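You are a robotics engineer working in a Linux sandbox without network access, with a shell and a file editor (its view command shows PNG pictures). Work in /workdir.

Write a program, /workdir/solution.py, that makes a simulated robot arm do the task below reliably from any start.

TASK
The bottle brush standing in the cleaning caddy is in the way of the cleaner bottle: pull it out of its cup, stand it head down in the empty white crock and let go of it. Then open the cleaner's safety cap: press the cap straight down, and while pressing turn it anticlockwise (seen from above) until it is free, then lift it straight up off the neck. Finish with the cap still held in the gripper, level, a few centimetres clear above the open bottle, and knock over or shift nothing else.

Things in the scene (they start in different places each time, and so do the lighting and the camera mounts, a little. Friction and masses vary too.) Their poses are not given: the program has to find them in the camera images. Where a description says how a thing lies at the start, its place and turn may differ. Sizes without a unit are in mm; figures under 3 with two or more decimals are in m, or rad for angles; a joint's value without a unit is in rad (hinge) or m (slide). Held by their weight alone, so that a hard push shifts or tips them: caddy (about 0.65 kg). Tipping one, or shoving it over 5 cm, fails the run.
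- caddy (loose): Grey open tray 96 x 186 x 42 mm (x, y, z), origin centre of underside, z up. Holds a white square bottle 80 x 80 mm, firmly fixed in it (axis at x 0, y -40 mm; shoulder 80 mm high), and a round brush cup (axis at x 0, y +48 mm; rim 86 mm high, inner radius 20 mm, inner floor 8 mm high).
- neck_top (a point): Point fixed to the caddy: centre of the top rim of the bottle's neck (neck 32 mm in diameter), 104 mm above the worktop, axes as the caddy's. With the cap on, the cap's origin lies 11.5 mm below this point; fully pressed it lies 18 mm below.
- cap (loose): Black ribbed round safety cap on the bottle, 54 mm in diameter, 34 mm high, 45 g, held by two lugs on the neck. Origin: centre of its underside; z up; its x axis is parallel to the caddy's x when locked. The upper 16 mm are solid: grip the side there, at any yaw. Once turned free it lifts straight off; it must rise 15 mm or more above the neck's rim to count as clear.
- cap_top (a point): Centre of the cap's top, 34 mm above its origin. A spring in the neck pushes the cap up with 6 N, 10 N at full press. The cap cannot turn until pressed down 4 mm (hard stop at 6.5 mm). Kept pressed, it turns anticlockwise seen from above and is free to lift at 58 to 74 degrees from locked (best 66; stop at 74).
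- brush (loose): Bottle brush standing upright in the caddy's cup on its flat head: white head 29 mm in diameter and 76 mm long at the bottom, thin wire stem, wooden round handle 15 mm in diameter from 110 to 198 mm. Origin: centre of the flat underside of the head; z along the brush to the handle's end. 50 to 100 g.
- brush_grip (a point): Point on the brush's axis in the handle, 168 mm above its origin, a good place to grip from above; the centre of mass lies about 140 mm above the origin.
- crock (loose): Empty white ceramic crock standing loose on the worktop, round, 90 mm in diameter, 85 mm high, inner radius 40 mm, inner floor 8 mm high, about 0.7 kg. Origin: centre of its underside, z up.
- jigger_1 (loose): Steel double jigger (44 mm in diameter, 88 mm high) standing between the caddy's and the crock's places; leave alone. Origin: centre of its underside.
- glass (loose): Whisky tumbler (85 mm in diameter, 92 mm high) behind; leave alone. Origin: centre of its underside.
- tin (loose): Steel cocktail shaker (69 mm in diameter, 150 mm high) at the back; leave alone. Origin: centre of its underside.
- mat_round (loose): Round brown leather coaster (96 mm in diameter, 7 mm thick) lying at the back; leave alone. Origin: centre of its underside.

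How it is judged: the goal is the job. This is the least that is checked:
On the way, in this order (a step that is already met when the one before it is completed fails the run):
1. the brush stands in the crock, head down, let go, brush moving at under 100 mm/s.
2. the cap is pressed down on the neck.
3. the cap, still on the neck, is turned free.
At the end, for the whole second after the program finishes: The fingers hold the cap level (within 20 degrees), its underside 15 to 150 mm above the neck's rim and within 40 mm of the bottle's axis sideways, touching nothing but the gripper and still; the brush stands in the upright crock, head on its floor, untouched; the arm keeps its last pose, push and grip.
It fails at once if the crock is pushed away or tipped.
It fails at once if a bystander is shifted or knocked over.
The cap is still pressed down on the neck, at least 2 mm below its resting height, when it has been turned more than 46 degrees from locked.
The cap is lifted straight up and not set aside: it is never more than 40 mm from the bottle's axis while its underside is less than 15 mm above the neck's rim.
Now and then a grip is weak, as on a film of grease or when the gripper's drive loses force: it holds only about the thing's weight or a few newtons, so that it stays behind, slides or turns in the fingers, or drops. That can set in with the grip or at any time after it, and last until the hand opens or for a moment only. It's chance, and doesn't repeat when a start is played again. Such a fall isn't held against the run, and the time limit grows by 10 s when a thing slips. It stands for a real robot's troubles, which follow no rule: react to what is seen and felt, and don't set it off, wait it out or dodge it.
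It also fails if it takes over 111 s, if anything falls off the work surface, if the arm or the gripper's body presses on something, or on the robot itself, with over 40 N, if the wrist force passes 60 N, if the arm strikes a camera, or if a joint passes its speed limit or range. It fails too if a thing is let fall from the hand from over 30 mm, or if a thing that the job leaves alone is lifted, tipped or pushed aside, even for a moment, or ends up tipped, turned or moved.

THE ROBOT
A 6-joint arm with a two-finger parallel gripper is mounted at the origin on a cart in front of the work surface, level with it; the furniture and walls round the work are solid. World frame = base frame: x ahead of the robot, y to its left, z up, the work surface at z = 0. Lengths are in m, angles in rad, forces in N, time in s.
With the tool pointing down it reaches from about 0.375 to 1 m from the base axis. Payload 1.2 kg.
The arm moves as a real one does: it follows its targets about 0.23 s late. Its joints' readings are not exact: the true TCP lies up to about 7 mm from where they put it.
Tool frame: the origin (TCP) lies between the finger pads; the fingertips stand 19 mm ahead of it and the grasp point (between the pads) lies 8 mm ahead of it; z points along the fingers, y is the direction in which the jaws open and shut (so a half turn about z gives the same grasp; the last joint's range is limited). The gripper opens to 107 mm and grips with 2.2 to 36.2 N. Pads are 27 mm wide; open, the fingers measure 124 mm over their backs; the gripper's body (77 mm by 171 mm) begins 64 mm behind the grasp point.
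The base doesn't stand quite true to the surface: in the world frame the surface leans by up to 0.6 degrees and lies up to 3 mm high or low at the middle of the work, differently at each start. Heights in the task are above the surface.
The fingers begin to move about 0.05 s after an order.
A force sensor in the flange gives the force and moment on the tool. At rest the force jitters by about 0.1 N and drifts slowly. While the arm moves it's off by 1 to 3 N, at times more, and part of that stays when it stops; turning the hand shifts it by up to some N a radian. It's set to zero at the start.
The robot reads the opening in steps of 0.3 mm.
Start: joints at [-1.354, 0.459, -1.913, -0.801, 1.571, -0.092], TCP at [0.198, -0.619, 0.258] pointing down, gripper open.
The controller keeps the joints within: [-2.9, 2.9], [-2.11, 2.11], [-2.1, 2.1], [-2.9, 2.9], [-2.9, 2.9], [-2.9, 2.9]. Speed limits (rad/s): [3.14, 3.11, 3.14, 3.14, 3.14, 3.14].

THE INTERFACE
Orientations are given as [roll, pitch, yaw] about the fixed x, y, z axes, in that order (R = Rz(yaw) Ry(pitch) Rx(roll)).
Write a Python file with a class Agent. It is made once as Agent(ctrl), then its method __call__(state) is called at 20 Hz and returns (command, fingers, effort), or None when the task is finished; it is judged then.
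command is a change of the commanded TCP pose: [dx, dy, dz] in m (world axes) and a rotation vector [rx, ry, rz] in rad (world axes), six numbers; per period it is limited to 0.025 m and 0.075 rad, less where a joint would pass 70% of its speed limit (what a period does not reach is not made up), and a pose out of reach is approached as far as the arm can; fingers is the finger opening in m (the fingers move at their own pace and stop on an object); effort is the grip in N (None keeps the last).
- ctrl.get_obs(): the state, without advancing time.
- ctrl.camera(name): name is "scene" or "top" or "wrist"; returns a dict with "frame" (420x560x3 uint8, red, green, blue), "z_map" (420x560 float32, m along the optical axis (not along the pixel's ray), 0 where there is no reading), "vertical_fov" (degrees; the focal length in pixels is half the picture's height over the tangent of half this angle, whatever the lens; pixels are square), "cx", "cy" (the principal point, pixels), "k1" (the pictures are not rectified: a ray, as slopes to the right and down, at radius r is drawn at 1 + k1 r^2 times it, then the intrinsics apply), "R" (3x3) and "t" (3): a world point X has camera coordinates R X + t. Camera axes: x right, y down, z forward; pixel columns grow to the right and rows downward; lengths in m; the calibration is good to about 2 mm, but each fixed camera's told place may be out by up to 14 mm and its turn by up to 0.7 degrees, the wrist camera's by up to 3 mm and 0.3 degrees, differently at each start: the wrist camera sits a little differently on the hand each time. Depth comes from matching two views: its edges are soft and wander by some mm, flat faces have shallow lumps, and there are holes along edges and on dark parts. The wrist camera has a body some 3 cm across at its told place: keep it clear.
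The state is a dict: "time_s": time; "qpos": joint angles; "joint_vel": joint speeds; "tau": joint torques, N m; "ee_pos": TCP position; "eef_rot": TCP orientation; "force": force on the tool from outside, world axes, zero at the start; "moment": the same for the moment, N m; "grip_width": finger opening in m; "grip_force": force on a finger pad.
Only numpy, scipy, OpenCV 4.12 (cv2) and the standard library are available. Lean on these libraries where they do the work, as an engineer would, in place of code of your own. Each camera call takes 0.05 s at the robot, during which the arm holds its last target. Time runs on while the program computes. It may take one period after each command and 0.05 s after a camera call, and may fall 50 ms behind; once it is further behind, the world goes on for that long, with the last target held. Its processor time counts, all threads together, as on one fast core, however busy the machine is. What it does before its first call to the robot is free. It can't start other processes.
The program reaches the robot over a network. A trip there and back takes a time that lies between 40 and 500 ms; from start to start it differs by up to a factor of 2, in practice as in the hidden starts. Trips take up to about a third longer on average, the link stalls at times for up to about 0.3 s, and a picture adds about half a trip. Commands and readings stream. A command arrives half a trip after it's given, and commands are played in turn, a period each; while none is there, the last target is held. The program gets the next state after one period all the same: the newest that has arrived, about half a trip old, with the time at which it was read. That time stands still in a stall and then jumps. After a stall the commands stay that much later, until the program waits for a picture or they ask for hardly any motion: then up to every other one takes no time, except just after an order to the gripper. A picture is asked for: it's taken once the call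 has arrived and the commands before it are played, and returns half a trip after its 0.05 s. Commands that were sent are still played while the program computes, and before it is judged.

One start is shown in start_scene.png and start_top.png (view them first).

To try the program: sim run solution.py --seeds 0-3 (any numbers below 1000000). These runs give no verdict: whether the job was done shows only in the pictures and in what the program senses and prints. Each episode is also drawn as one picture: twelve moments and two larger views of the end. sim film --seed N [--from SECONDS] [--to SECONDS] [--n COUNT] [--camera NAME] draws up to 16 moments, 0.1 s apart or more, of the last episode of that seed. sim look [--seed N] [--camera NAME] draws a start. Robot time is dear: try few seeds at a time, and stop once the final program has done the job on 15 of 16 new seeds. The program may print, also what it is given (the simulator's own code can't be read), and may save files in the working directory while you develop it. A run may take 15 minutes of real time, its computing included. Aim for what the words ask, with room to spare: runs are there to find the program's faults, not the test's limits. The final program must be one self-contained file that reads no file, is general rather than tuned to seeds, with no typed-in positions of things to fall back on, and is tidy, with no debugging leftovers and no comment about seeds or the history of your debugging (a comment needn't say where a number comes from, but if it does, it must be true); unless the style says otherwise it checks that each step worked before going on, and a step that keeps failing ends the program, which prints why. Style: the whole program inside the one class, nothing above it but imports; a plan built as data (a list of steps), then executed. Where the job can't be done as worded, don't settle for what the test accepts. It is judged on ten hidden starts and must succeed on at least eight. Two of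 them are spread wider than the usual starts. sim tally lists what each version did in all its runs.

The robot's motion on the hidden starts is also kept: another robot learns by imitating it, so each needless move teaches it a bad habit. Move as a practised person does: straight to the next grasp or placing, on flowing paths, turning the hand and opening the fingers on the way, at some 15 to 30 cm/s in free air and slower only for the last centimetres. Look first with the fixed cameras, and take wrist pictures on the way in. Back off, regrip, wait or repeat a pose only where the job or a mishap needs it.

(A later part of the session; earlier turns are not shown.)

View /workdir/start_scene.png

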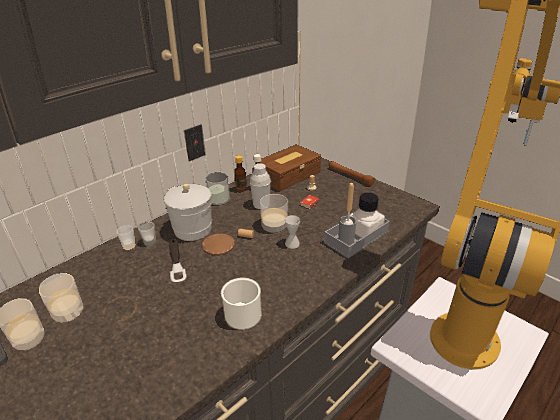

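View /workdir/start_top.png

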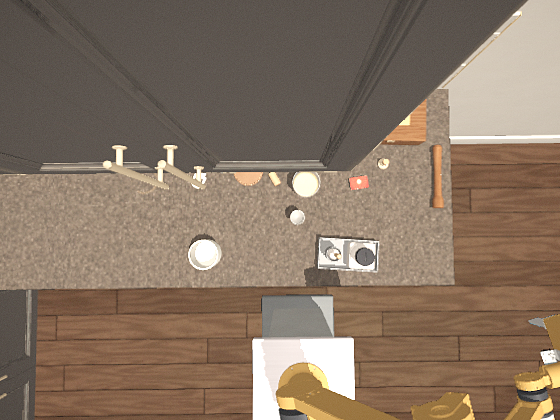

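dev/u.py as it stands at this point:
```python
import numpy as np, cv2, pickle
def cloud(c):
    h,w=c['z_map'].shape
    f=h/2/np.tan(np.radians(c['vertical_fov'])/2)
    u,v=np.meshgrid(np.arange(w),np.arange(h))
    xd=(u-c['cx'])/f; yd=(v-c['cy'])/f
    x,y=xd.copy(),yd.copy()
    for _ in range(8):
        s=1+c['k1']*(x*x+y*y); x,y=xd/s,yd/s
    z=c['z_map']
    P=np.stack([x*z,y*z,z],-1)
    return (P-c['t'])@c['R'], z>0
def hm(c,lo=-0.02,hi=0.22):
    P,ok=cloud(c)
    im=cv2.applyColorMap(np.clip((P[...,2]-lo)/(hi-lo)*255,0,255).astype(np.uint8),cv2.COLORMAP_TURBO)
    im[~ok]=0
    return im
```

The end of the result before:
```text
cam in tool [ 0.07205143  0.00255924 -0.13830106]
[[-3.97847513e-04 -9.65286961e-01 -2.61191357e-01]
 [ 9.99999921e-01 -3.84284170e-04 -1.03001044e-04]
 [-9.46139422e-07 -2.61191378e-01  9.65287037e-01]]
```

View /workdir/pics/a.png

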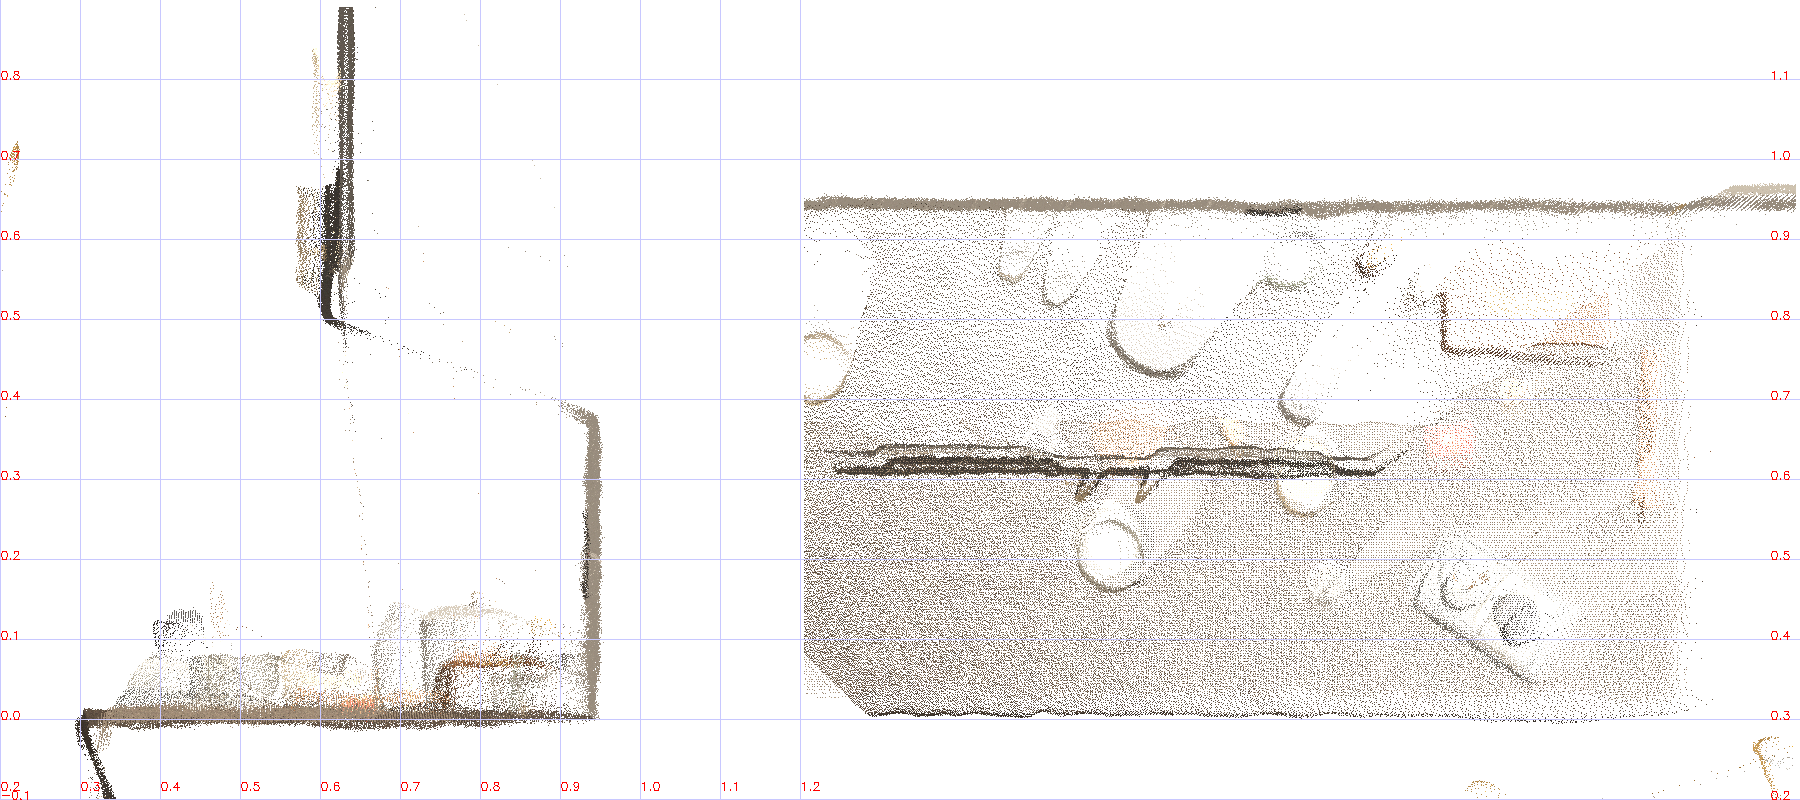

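```bash
cd /workdir; cat > dev/probe.py <<'E'
import numpy as np, pickle, os
from scipy.spatial.transform import Rotation as Rot
class Agent:
    def __init__(s, ctrl):
        s.c=ctrl; s.g=None; s.log=[]; s.pics=[]
    def move(s,p,yaw,T):
        n=int(T*20); p0=s.p.copy(); y0=s.yaw; p=np.array(p)
        for i in range(1,n+1):
            u=i/n; u=u*u*(3-2*u)
            q=p0+(p-p0)*u; y=y0+(yaw-y0)*u
            d=np.r_[q-s.p,0,0,y-s.yaw]; s.p=q; s.yaw=y
            yield d,s.w,20
    def hold(s,T):
        for i in range(int(T*20)): yield np.zeros(6),s.w,20
    def pic(s,*ns):
        for n in ns:
            c=s.c.camera(n); s.pics.append((n,c,s.c.get_obs(),len(s.log)))
    def run(s):
        s.p=s.st['ee_pos'].copy(); s.yaw=s.st['eef_rot'][2]; s.w=.107
        s.pic('top','scene')
        s.w=0.06
        yield from s.move([.45,-.25,.27],-.5,2.2)
        s.pic('wrist')
        yield from s.hold(1)
        s.pic('wrist','scene','top')
        yield from s.move([.46,-.23,.235],-.5,.6)
        s.pic('wrist')
        yield from s.hold(1)
        s.pic('wrist')
        yield from s.move([.42,0,.29],0,1.5)
        yield from s.hold(1)
        s.pic('wrist','scene','top')
        yield from s.move([.37,0,.29],0,.6)
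        yield from s.hold(1)
        yield from s.move([.48,.22,.28],.4,1.5)
        yield from s.hold(1)
        s.pic('wrist','scene','top')
        yield from s.move([.48,.22,.18],-.8,1.5)
        yield from s.hold(1)
        s.pic('wrist','scene','top')
        pickle.dump((s.log,s.pics),open('/workdir/data/probe.pkl','wb'))
    def __call__(s, st):
        s.st=st
        if s.g is None: s.g=s.run()
        r=next(s.g,None)
        s.log.append((st,s.p.copy(),s.yaw))
        return r
E
sim run dev/probe.py --seeds 0; cat > dev/v3.py <<'E'
import sys; sys.path.insert(0,'dev')
from u import *
np.set_printoptions(precision=4,suppress=True,linewidth=200)
log,pics=pickle.load(open('data/probe.pkl','rb'))
for i,(st,p,y) in enumerate(log):
    if i%4==0: print(i,round(st['time_s'],2),p,st['ee_pos'],st['qpos'].round(2),st['force'].round(1),round(st['grip_width'],4))
W=[c for n,c,_,_ in pics if n=='wrist']
for n,c,st,i in pics:
    if n=='wrist': print(i,st['time_s'],-c['R'].T@c['t'],st['ee_pos'])
cv2.imwrite('pics/a.png',np.vstack([np.hstack([W[i]['frame'][...,::-1] for i in (0,1,3)]),np.hstack([hm(W[i]) for i in (0,1,3)]),np.hstack([W[i]['frame'][...,::-1] for i in (4,5,6)])]))
S=[c['frame'][...,::-1] for n,c,_,_ in pics if n=='scene'];T=[c['frame'][...,::-1] for n,c,_,_ in pics if n=='top']
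cv2.imwrite('pics/b.png',np.vstack([np.hstack(S[2:]),np.hstack(T[2:])]))
E
python3 dev/v3.py
```

View /workdir/pics/a.png

View /workdir/pics/b.png

```text
seed 0: stopped at 12.91 s: the arm or the gripper's body pressed on something with over 40 N (gripper body/arm wrist3 on upper_right_c18) (12.91 s)
  peaks (forces smoothed over 0.04 s; joint_speed as a share of its limit): {'wrist_N': 46.28, 'joint_speed': 0.26}
seed 0 drawn, picture: /workdir/pics/film_7_0.png
1 run
Traceback (most recent call last):
  File "/workdir/dev/v3.py", line 4, in <module>
    log,pics=pickle.load(open('data/probe.pkl','rb'))
                         ~~~~^^^^^^^^^^^^^^^^^^^^^^^
FileNotFoundError: [Errno 2] No such file or directory: 'data/probe.pkl'
```

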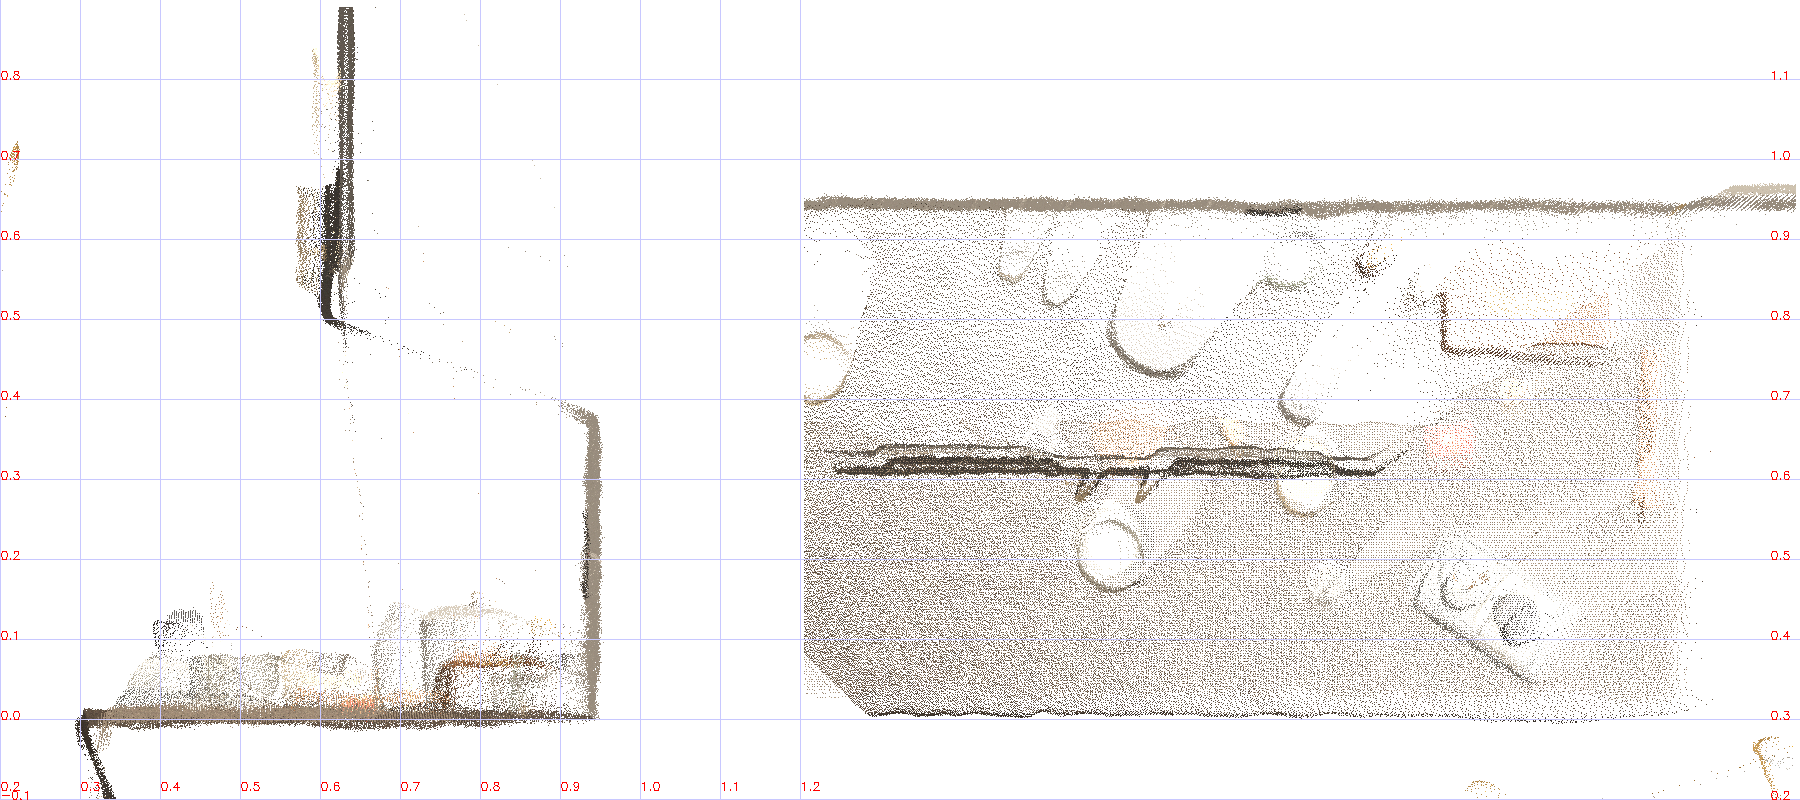

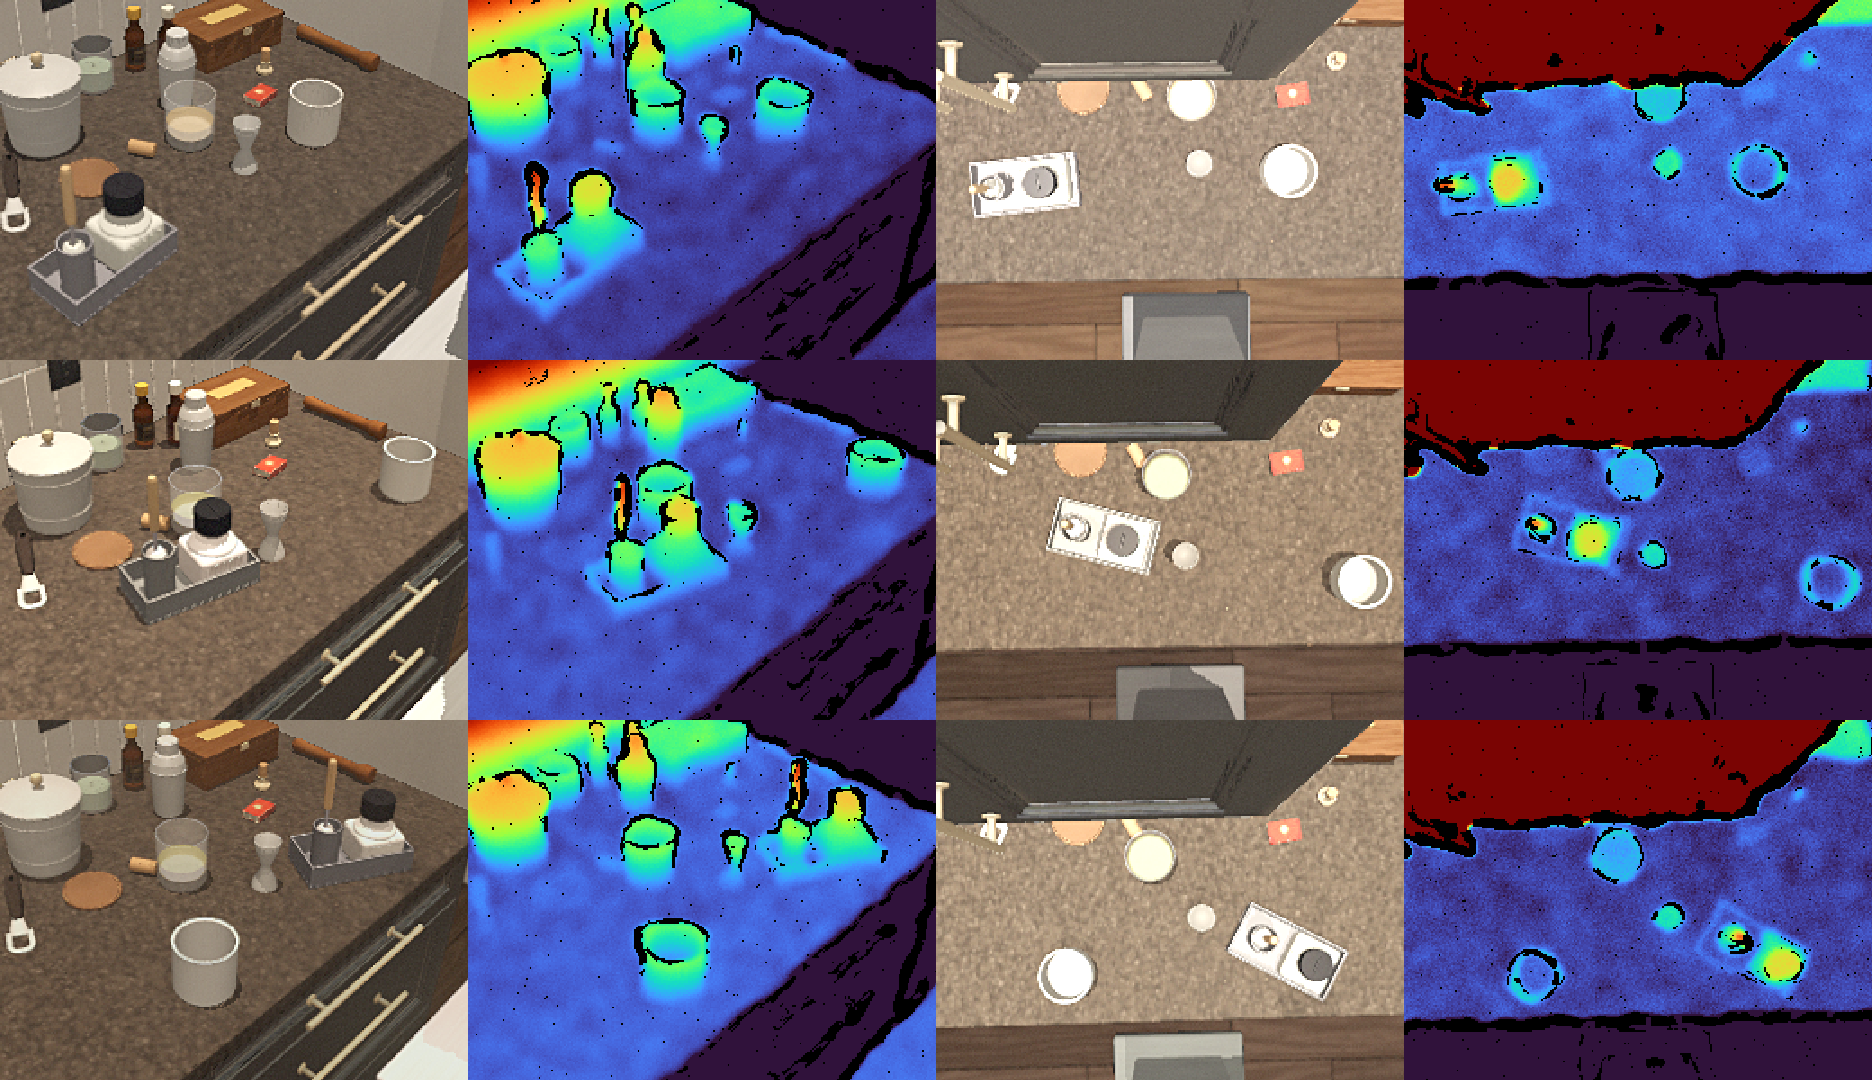

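View /workdir/pics/film_7_0.png

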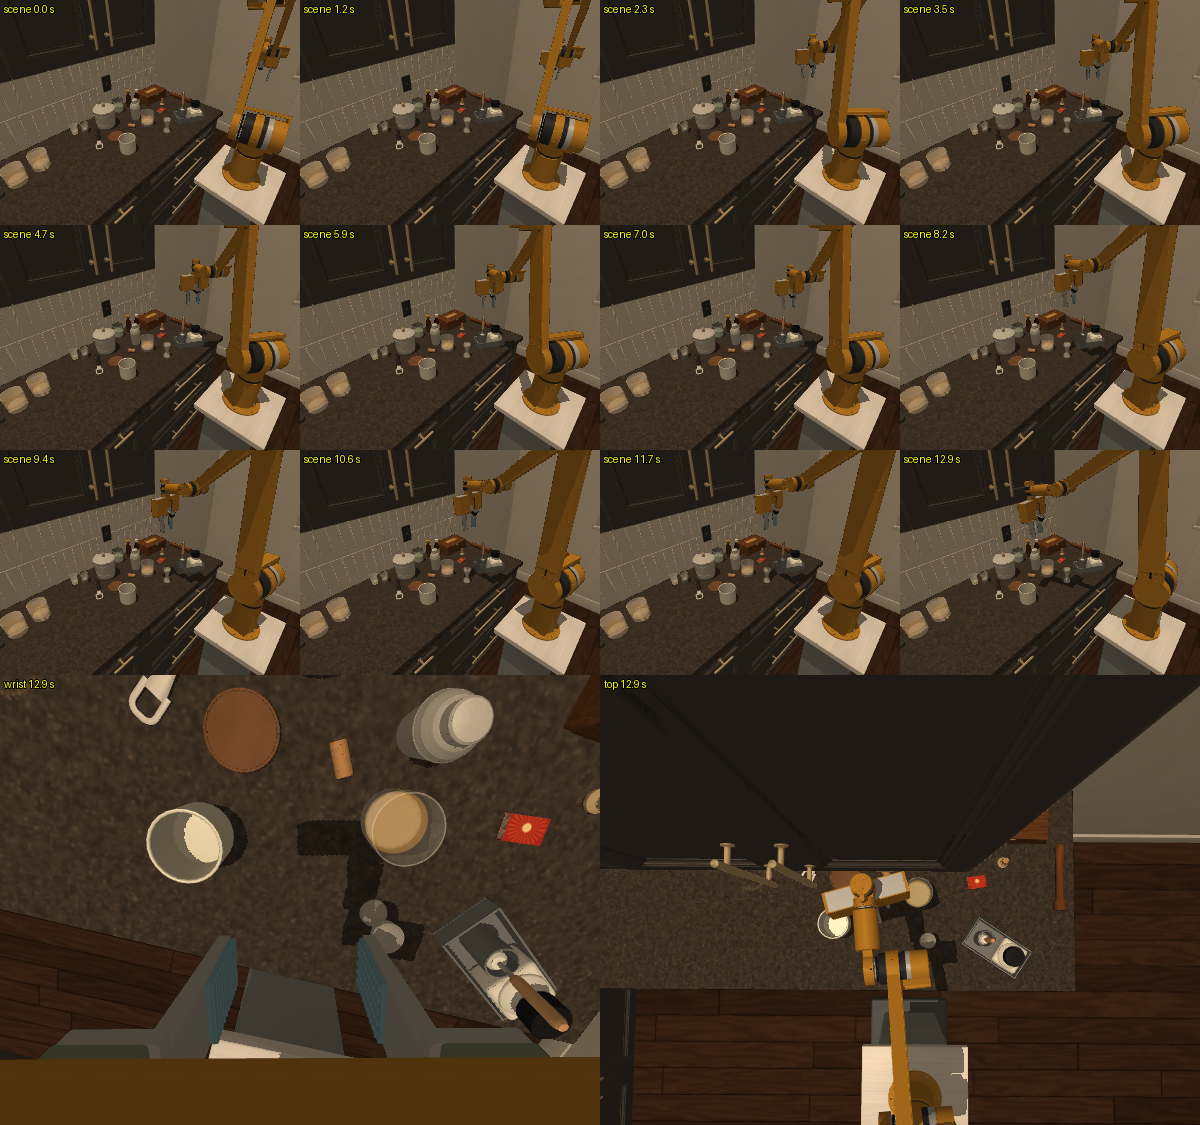

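```bash
cd /workdir; python3 - <<'E'
s=open('dev/probe.py').read()
a=s.index("        s.w=0.06"); b=s.index("        pickle.dump")
s=s[:a]+'''        s.w=0.06
        for ax in ([1,0,0],[0,1,0]):
            for sg in (1,-1):
                for i in range(12): yield np.r_[0,0,0.004*sg,np.array(ax)*.03*sg],s.w,20
        yield from s.move([.49,-.30,.27],-.5,2.0)
        s.pic('wrist')
        yield from s.hold(1)
        s.pic('wrist','scene','top')
        yield from s.move([.475,-.25,.235],-.5,.6)
        s.pic('wrist')
        yield from s.hold(1)
        s.pic('wrist','scene')
        yield from s.move([.40,-.25,.235],-.5,.8)
        yield from s.hold(1)
        s.pic('wrist','scene','top')
'''+s[b:]
open('dev/probe.py','w').write(s)
E
sim run dev/probe.py --seeds 0; cat > dev/v3.py <<'E'
import sys; sys.path.insert(0,'dev')
from u import *
np.set_printoptions(precision=4,suppress=True,linewidth=200)
log,pics=pickle.load(open('data/probe.pkl','rb'))
for i,(st,p,y) in enumerate(log):
    if i%3==0: print(i,round(st['time_s'],2),p,st['ee_pos'],st['qpos'].round(2),st['force'].round(1),round(st['grip_width'],4))
W=[c for n,c,_,_ in pics if n=='wrist']
for n,c,st,i in pics:
    if n=='wrist': print(i,st['time_s'],-c['R'].T@c['t'],st['ee_pos'])
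cv2.imwrite('pics/a.png',np.vstack([np.hstack([W[i]['frame'][...,::-1] for i in (0,2,3)]),np.hstack([hm(W[i]) for i in (0,2,3)]),np.hstack([c['frame'][...,::-1] for n,c,_,_ in pics[-3:]])]))
E
python3 dev/v3.py
```

```text
seed 0: ran (13.02 s)
  peaks (forces smoothed over 0.04 s; joint_speed as a share of its limit): {'wrist_N': 0.69, 'joint_speed': 0.35}
seed 0 drawn, picture: /workdir/pics/film_8_0.png
1 run
0 0.0 [ 0.1975 -0.619   0.2569] [ 0.1975 -0.619   0.2569] [-1.35  0.46 -1.91 -0.8   1.57 -0.09] [0. 0. 0.] 0.1069
3 0.57 [ 0.1975 -0.619   0.2569] [ 0.1974 -0.619   0.2569] [-1.35  0.46 -1.91 -0.8   1.57 -0.09] [ 0.1  0.1 -0.3] 0.1069
6 0.72 [ 0.1975 -0.619   0.2569] [ 0.1977 -0.6182  0.2574] [-1.35  0.46 -1.9  -0.77  1.57 -0.09] [-0.3 -0.1 -0.7] 0.089
9 0.88 [ 0.1975 -0.619   0.2569] [ 0.1979 -0.6189  0.2653] [-1.36  0.45 -1.85 -0.66  1.59 -0.1 ] [-0.1  0.3 -0.3] 0.0631
12 1.02 [ 0.1975 -0.619   0.2569] [ 0.198  -0.6195  0.2764] [-1.36  0.45 -1.78 -0.51  1.6  -0.1 ] [ 1.3  0.7 -0.1] 0.0601
15 1.18 [ 0.1975 -0.619   0.2569] [ 0.198  -0.6198  0.2891] [-1.37  0.46 -1.7  -0.35  1.62 -0.11] [ 0.  -0.6  0.7] 0.0601
18 1.32 [ 0.1975 -0.619   0.2569] [ 0.1979 -0.6209  0.2974] [-1.37  0.46 -1.65 -0.25  1.63 -0.12] [-0.4 -0.5  1.5] 0.0601
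21 1.47 [ 0.1975 -0.619   0.2569] [ 0.1974 -0.6202  0.2929] [-1.37  0.46 -1.67 -0.29  1.62 -0.12] [0.  0.  1.6] 0.0601
24 1.62 [ 0.1975 -0.619   0.2569] [ 0.1972 -0.62    0.2829] [-1.37  0.45 -1.74 -0.42  1.61 -0.11] [0.1 0.5 2.2] 0.0601
27 1.77 [ 0.1975 -0.619   0.2569] [ 0.1972 -0.6201  0.2717] [-1.36  0.45 -1.81 -0.58  1.6  -0.1 ] [-0.3  1.   0.6] 0.0601
30 1.93 [ 0.1975 -0.619   0.2569] [ 0.1965 -0.6189  0.2636] [-1.35  0.45 -1.87 -0.7   1.56 -0.09] [ 0.6  0.7 -0.1] 0.0601
33 2.08 [ 0.1975 -0.619   0.2569] [ 0.1965 -0.6185  0.2664] [-1.33  0.45 -1.88 -0.72  1.5  -0.07] [-0.1  0.  -0.7] 0.0601
36 2.23 [ 0.1975 -0.619   0.2569] [ 0.1967 -0.6186  0.2763] [-1.31  0.44 -1.86 -0.68  1.42 -0.04] [-0.9  0.1 -0.3] 0.0601
39 2.38 [ 0.1975 -0.619   0.2569] [ 0.1968 -0.6186  0.2877] [-1.29  0.43 -1.83 -0.62  1.34 -0.01] [-0.9 -0.3 -0.8] 0.0601
42 2.52 [ 0.1975 -0.619   0.2569] [ 0.198  -0.619   0.2964] [-1.27  0.43 -1.81 -0.57  1.29  0.01] [ 0.1 -0.1 -0.4] 0.0601
45 2.67 [ 0.1975 -0.619   0.2569] [ 0.1983 -0.619   0.294 ] [-1.27  0.43 -1.82 -0.59  1.31 -0.  ] [ 0.   0.4 -0.2] 0.0601
48 2.83 [ 0.198  -0.6184  0.2569] [ 0.1976 -0.6189  0.2846] [-1.3   0.43 -1.84 -0.65  1.38 -0.03] [-0.3  0.3  0.4] 0.0601
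51 2.97 [ 0.2056 -0.6101  0.2573] [ 0.1973 -0.619   0.2737] [-1.32  0.44 -1.87 -0.71  1.45 -0.05] [0.  0.5 1. ] 0.0601
54 3.12 [ 0.2212 -0.5931  0.2579] [ 0.1969 -0.6184  0.2626] [-1.34  0.45 -1.9  -0.77  1.53 -0.08] [-0.3  0.1 -0.5] 0.0601
57 3.27 [ 0.2432 -0.5692  0.2589] [ 0.201  -0.6143  0.2584] [-1.34  0.45 -1.92 -0.79  1.56 -0.09] [-0.7 -0.3  0.1] 0.0601
60 3.42 [ 0.2701 -0.5398  0.2601] [ 0.2126 -0.6025  0.2578] [-1.32  0.44 -1.94 -0.81  1.57 -0.1 ] [-1.2 -0.6  0.1] 0.0601
63 3.58 [ 0.3004 -0.5067  0.2615] [ 0.2312 -0.5832  0.2591] [-1.29  0.42 -1.97 -0.82  1.57 -0.11] [-0.9 -0.8 -0.4] 0.0601
66 3.73 [ 0.3328 -0.4715  0.263 ] [ 0.2551 -0.5578  0.2604] [-1.24  0.4  -2.01 -0.84  1.57 -0.13] [-2.4 -0.5 -0.1] 0.0601
69 3.87 [ 0.3656 -0.4357  0.2644] [ 0.2815 -0.5295  0.2617] [-1.18  0.38 -2.04 -0.85  1.57 -0.14] [-0.9 -0.  -0.7] 0.0601
72 4.03 [ 0.3974 -0.4009  0.2659] [ 0.3139 -0.4944  0.2632] [-1.11  0.36 -2.07 -0.86  1.57 -0.15] [-2.4  0.7 -0. ] 0.0601
75 4.17 [ 0.4268 -0.3689  0.2672] [ 0.3471 -0.4608  0.2656] [-1.03  0.34 -2.09 -0.86  1.57 -0.15] [-2.3 -1.3  0.1] 0.0601
78 4.33 [ 0.4522 -0.3412  0.2683] [ 0.3807 -0.4277  0.2684] [-0.95  0.33 -2.1  -0.86  1.57 -0.15] [-3.4 -0.3 -0.1] 0.0601
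81 4.47 [ 0.4722 -0.3194  0.2692] [ 0.4119 -0.3951  0.2702] [-0.87  0.32 -2.1  -0.85  1.57 -0.15] [-2.4  0.7 -0.9] 0.0601
84 4.62 [ 0.4853 -0.3051  0.2698] [ 0.4391 -0.3645  0.2711] [-0.8   0.32 -2.1  -0.85  1.57 -0.16] [-2.6 -1.2 -0.3] 0.0601
87 4.77 [ 0.49 -0.3   0.27] [ 0.461  -0.3403  0.2729] [-0.74  0.32 -2.09 -0.84  1.57 -0.16] [-4.4 -1.6  0.1] 0.0601
90 5.17 [ 0.49 -0.3   0.27] [ 0.4912 -0.307   0.2734] [-0.66  0.33 -2.07 -0.83  1.57 -0.16] [-4.4 -1.8 -0.3] 0.0601
93 5.31 [ 0.49 -0.3   0.27] [ 0.4927 -0.3056  0.2733] [-0.66  0.33 -2.07 -0.83  1.57 -0.16] [-3.9 -1.1 -0.4] 0.0601
96 5.47 [ 0.49 -0.3   0.27] [ 0.4932 -0.305   0.2734] [-0.66  0.33 -2.07 -0.83  1.57 -0.16] [-4.1 -0.9  0. ] 0.0601
99 5.62 [ 0.49 -0.3   0.27] [ 0.4935 -0.3047  0.2733] [-0.66  0.33 -2.07 -0.83  1.57 -0.16] [-4.2 -0.9  0.3] 0.0601
102 5.77 [ 0.49 -0.3   0.27] [ 0.4936 -0.3046  0.2733] [-0.66  0.33 -2.07 -0.83  1.57 -0.16] [-4.  -1.  -0.4] 0.0601
105 5.92 [ 0.49 -0.3   0.27] [ 0.4937 -0.3045  0.2733] [-0.66  0.33 -2.07 -0.83  1.57 -0.16] [-3.7 -0.9 -0.1] 0.0601
108 6.07 [ 0.4897 -0.299   0.2693] [ 0.4937 -0.3045  0.2733] [-0.66  0.33 -2.07 -0.83  1.57 -0.16] [-3.9 -1.   0.2] 0.0601
111 6.95 [ 0.4861 -0.287   0.2609] [ 0.4937 -0.3045  0.2734] [-0.66  0.33 -2.07 -0.83  1.57 -0.16] [-4.1 -0.8  0.1] 0.0601
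114 7.1 [ 0.4806 -0.2688  0.2482] [ 0.4938 -0.304   0.2731] [-0.66  0.33 -2.07 -0.83  1.57 -0.16] [-3.8 -0.8  0.3] 0.0601
117 7.25 [ 0.4761 -0.2537  0.2376] [ 0.4926 -0.2979  0.269 ] [-0.65  0.33 -2.09 -0.85  1.57 -0.15] [-4.1 -1.  -0.6] 0.0601
120 7.4 [ 0.475 -0.25   0.235] [ 0.4955 -0.288   0.263 ] [-0.63  0.34 -2.1  -0.85  1.57 -0.13] [-3.9 -0.9  0.8] 0.0601
123 7.8 [ 0.475 -0.25   0.235] [ 0.5042 -0.2704  0.2528] [-0.6   0.36 -2.1  -0.86  1.57 -0.1 ] [-3.4 -0.4  0. ] 0.0601
126 7.95 [ 0.475 -0.25   0.235] [ 0.5046 -0.2696  0.2526] [-0.6   0.36 -2.1  -0.86  1.57 -0.1 ] [-3.6 -0.7  0.1] 0.0601
129 8.09 [ 0.475 -0.25   0.235] [ 0.5047 -0.2694  0.2524] [-0.59  0.36 -2.1  -0.86  1.57 -0.09] [-3.7 -0.5  0.3] 0.0601
132 8.25 [ 0.475 -0.25   0.235] [ 0.5048 -0.2693  0.2523] [-0.59  0.36 -2.1  -0.86  1.57 -0.09] [-3.7 -1.   0.6] 0.0601
135 8.4 [ 0.475 -0.25   0.235] [ 0.5048 -0.2692  0.2522] [-0.59  0.36 -2.1  -0.86  1.57 -0.09] [-3.7 -1.1  0.1] 0.0601
138 8.55 [ 0.475 -0.25   0.235] [ 0.5048 -0.2692  0.2522] [-0.59  0.36 -2.1  -0.86  1.57 -0.09] [-4.  -0.8  0.1] 0.0601
141 9.18 [ 0.4718 -0.25    0.235 ] [ 0.5048 -0.2692  0.2522] [-0.59  0.36 -2.1  -0.86  1.57 -0.09] [-3.8 -0.9  0.5] 0.0601
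144 9.33 [ 0.4576 -0.25    0.235 ] [ 0.5048 -0.2691  0.2522] [-0.59  0.36 -2.1  -0.86  1.57 -0.09] [-3.7 -0.7  0.2] 0.0601
147 9.47 [ 0.4375 -0.25    0.235 ] [ 0.5045 -0.2693  0.2521] [-0.59  0.36 -2.1  -0.86  1.57 -0.1 ] [-3.2 -0.8  0.3] 0.0601
150 9.63 [ 0.4174 -0.25    0.235 ] [ 0.5002 -0.2718  0.2541] [-0.6   0.35 -2.1  -0.85  1.57 -0.1 ] [-2.8 -0.5 -0.1] 0.0601
153 9.78 [ 0.4032 -0.25    0.235 ] [ 0.4927 -0.2768  0.2594] [-0.62  0.34 -2.1  -0.83  1.57 -0.12] [-3.5 -0.5 -0.3] 0.0601
156 9.93 [ 0.4   -0.25   0.235] [ 0.484  -0.2824  0.2651] [-0.63  0.32 -2.1  -0.8   1.57 -0.13] [-3.2 -0.3 -0.3] 0.0601
159 10.08 [ 0.4   -0.25   0.235] [ 0.4752 -0.2877  0.2704] [-0.65  0.3  -2.1  -0.78  1.56 -0.15] [-3.3  0.2 -0. ] 0.0601
162 10.23 [ 0.4   -0.25   0.235] [ 0.4706 -0.2903  0.2731] [-0.66  0.3  -2.1  -0.77  1.56 -0.16] [-3.8 -0.5  0. ] 0.0601
165 10.38 [ 0.4   -0.25   0.235] [ 0.4691 -0.291   0.2736] [-0.66  0.29 -2.1  -0.76  1.56 -0.16] [-3.7 -0.6  0.1] 0.0601
168 10.53 [ 0.4   -0.25   0.235] [ 0.4686 -0.2912  0.2737] [-0.66  0.29 -2.1  -0.76  1.56 -0.16] [-3.2 -0.3 -0. ] 0.0601
171 10.68 [ 0.4   -0.25   0.235] [ 0.4685 -0.2913  0.2739] [-0.66  0.29 -2.1  -0.76  1.56 -0.16] [-3.1 -0.3  0.2] 0.0601
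174 10.83 [ 0.4   -0.25   0.235] [ 0.4684 -0.2914  0.274 ] [-0.66  0.29 -2.1  -0.76  1.56 -0.16] [-3.5 -0.6  0.2] 0.0601
88 5.0667 [ 0.5423 -0.3566  0.4121] [ 0.4884 -0.31    0.2736]
108 6.3083 [ 0.5562 -0.3416  0.4113] [ 0.4937 -0.3045  0.2733]
120 7.65 [ 0.5638 -0.3176  0.3949] [ 0.5027 -0.2732  0.2542]
140 8.8917 [ 0.57   -0.3079  0.3885] [ 0.5048 -0.2691  0.2522]
176 11.1667 [ 0.5376 -0.3327  0.4076] [ 0.4683 -0.2914  0.274 ]
```

View /workdir/pics/a.png

```bash
cd /workdir; cat > dev/fk.py <<'E'
import numpy as np,pickle
from scipy.spatial.transform import Rotation as Rot
np.set_printoptions(precision=5,suppress=True,linewidth=200)
log,pics=pickle.load(open('data/probe.pkl','rb'))
Q=np.array([s['qpos'] for s,_,_ in log]);P=np.array([s['ee_pos'] for s,_,_ in log]);R=Rot.from_euler('xyz',[s['eef_rot'] for s,_,_ in log])
import itertools
def r(a,q): return Rot.from_euler(a,q[:,None])
best=[]
for s5,s6,o4 in itertools.product((1,-1),(1,-1),(0,)):
    pitch=Q[:,1]-Q[:,2]+Q[:,3]   # pi/2 when level
    F=r('z',Q[:,0])*r('y',pitch-np.pi/2)*r('x',s5*(Q[:,4]-np.pi/2))*r('z',s6*Q[:,5])*Rot.from_euler('x',np.pi)
    print(s5,s6,(F.inv()*R).magnitude().max())
    best.append(((F.inv()*R).magnitude().max(),s5,s6))
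_,s5,s6=min(best)
F1=r('z',Q[:,0]);F2=F1*r('y',Q[:,1]);F3=F1*r('y',Q[:,1]-Q[:,2]);F4=F1*r('y',pitch-np.pi/2);F5=F4*r('x',s5*(Q[:,4]-np.pi/2))
cols=[(F1,0),(F1,1),(F1,2),(F2,0),(F2,2),(F3,0),(F3,2),(F4,0),(F4,2),(F5,1),(F5,2)]
A=np.stack([F.as_matrix()[:,:,k].ravel() for F,k in cols],1)
x=np.linalg.lstsq(A,P.ravel(),rcond=None)[0];print(x,abs(A@x-P.ravel()).max())
E
python3 dev/fk.py
```

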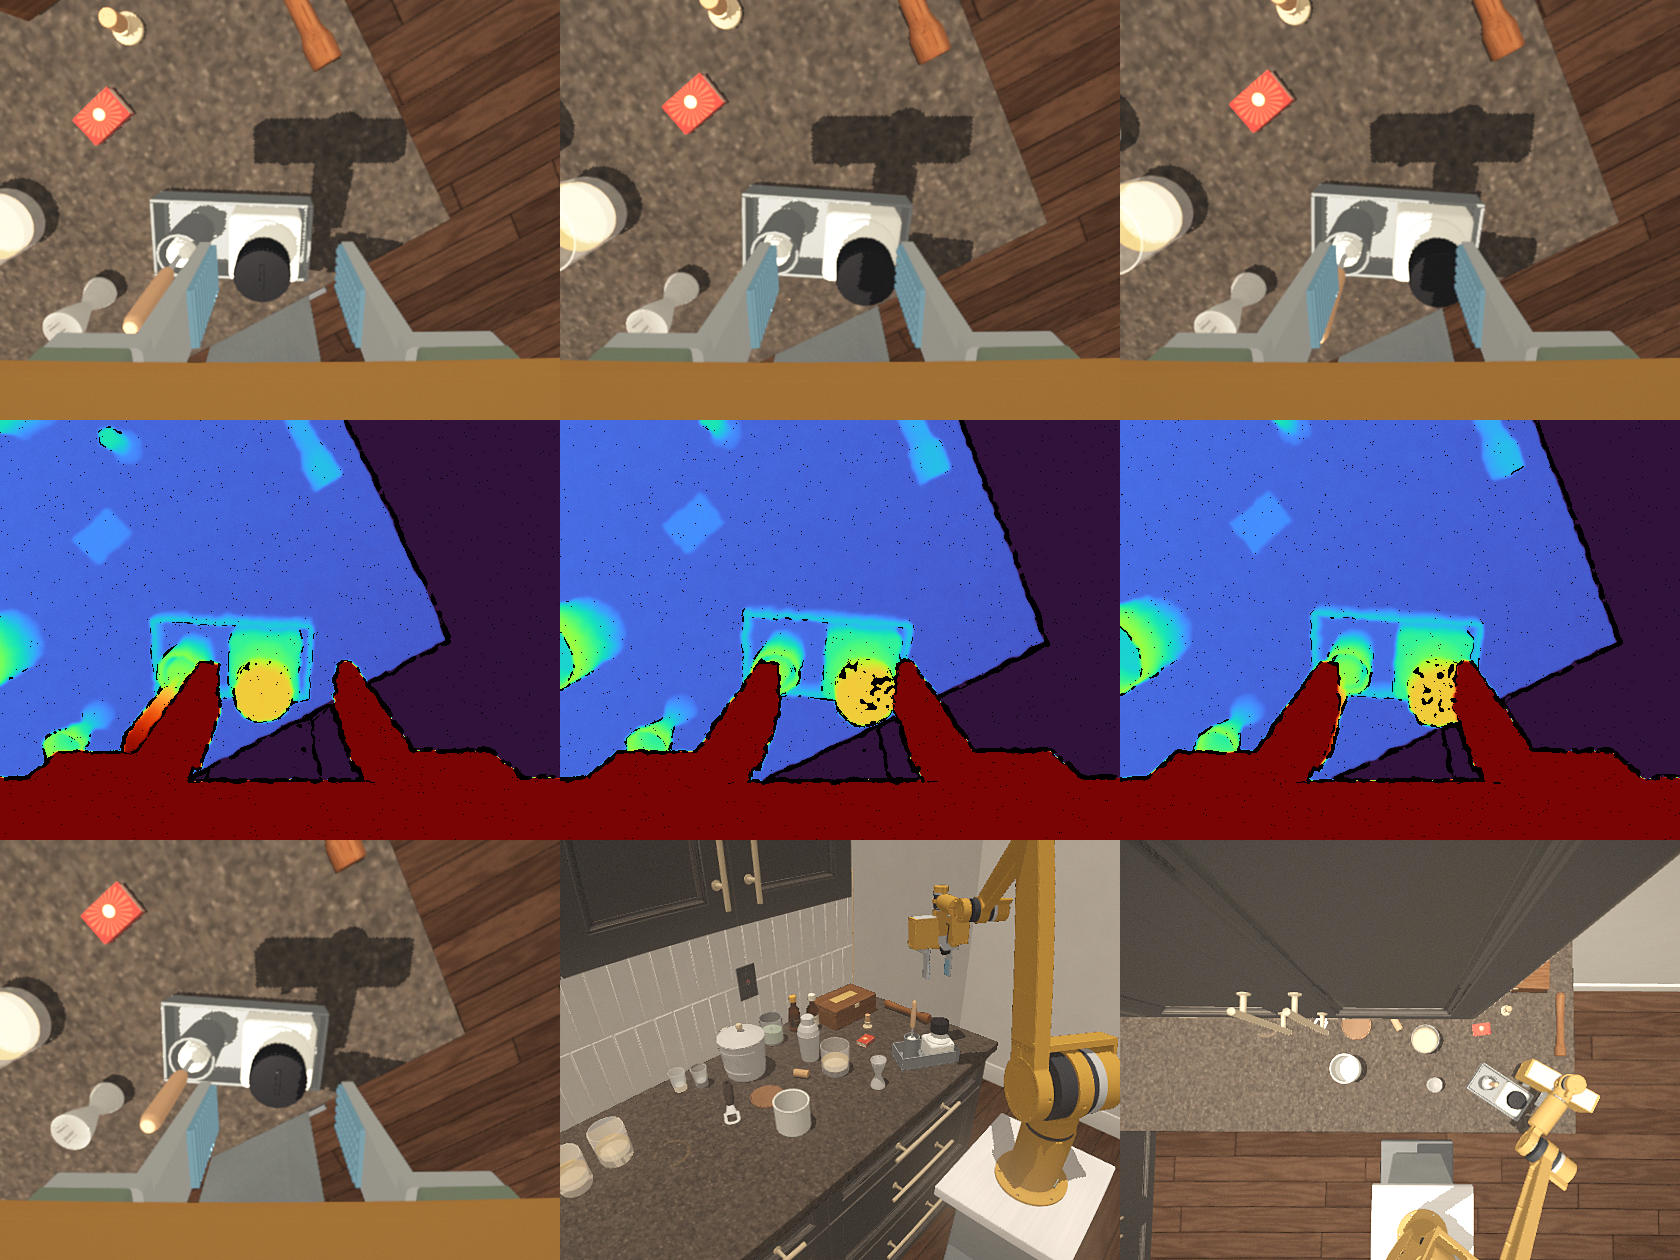

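```text
1 1 0.32548304871079137
1 -1 8.6850070350276575e-16
-1 1 0.5644602144957497
-1 -1 0.564320814320499
[-0.       0.05996  0.26358  0.       0.5184  -0.       0.37915  0.15379 -0.      -0.      -0.19879] 2.6922908347160046e-15
```

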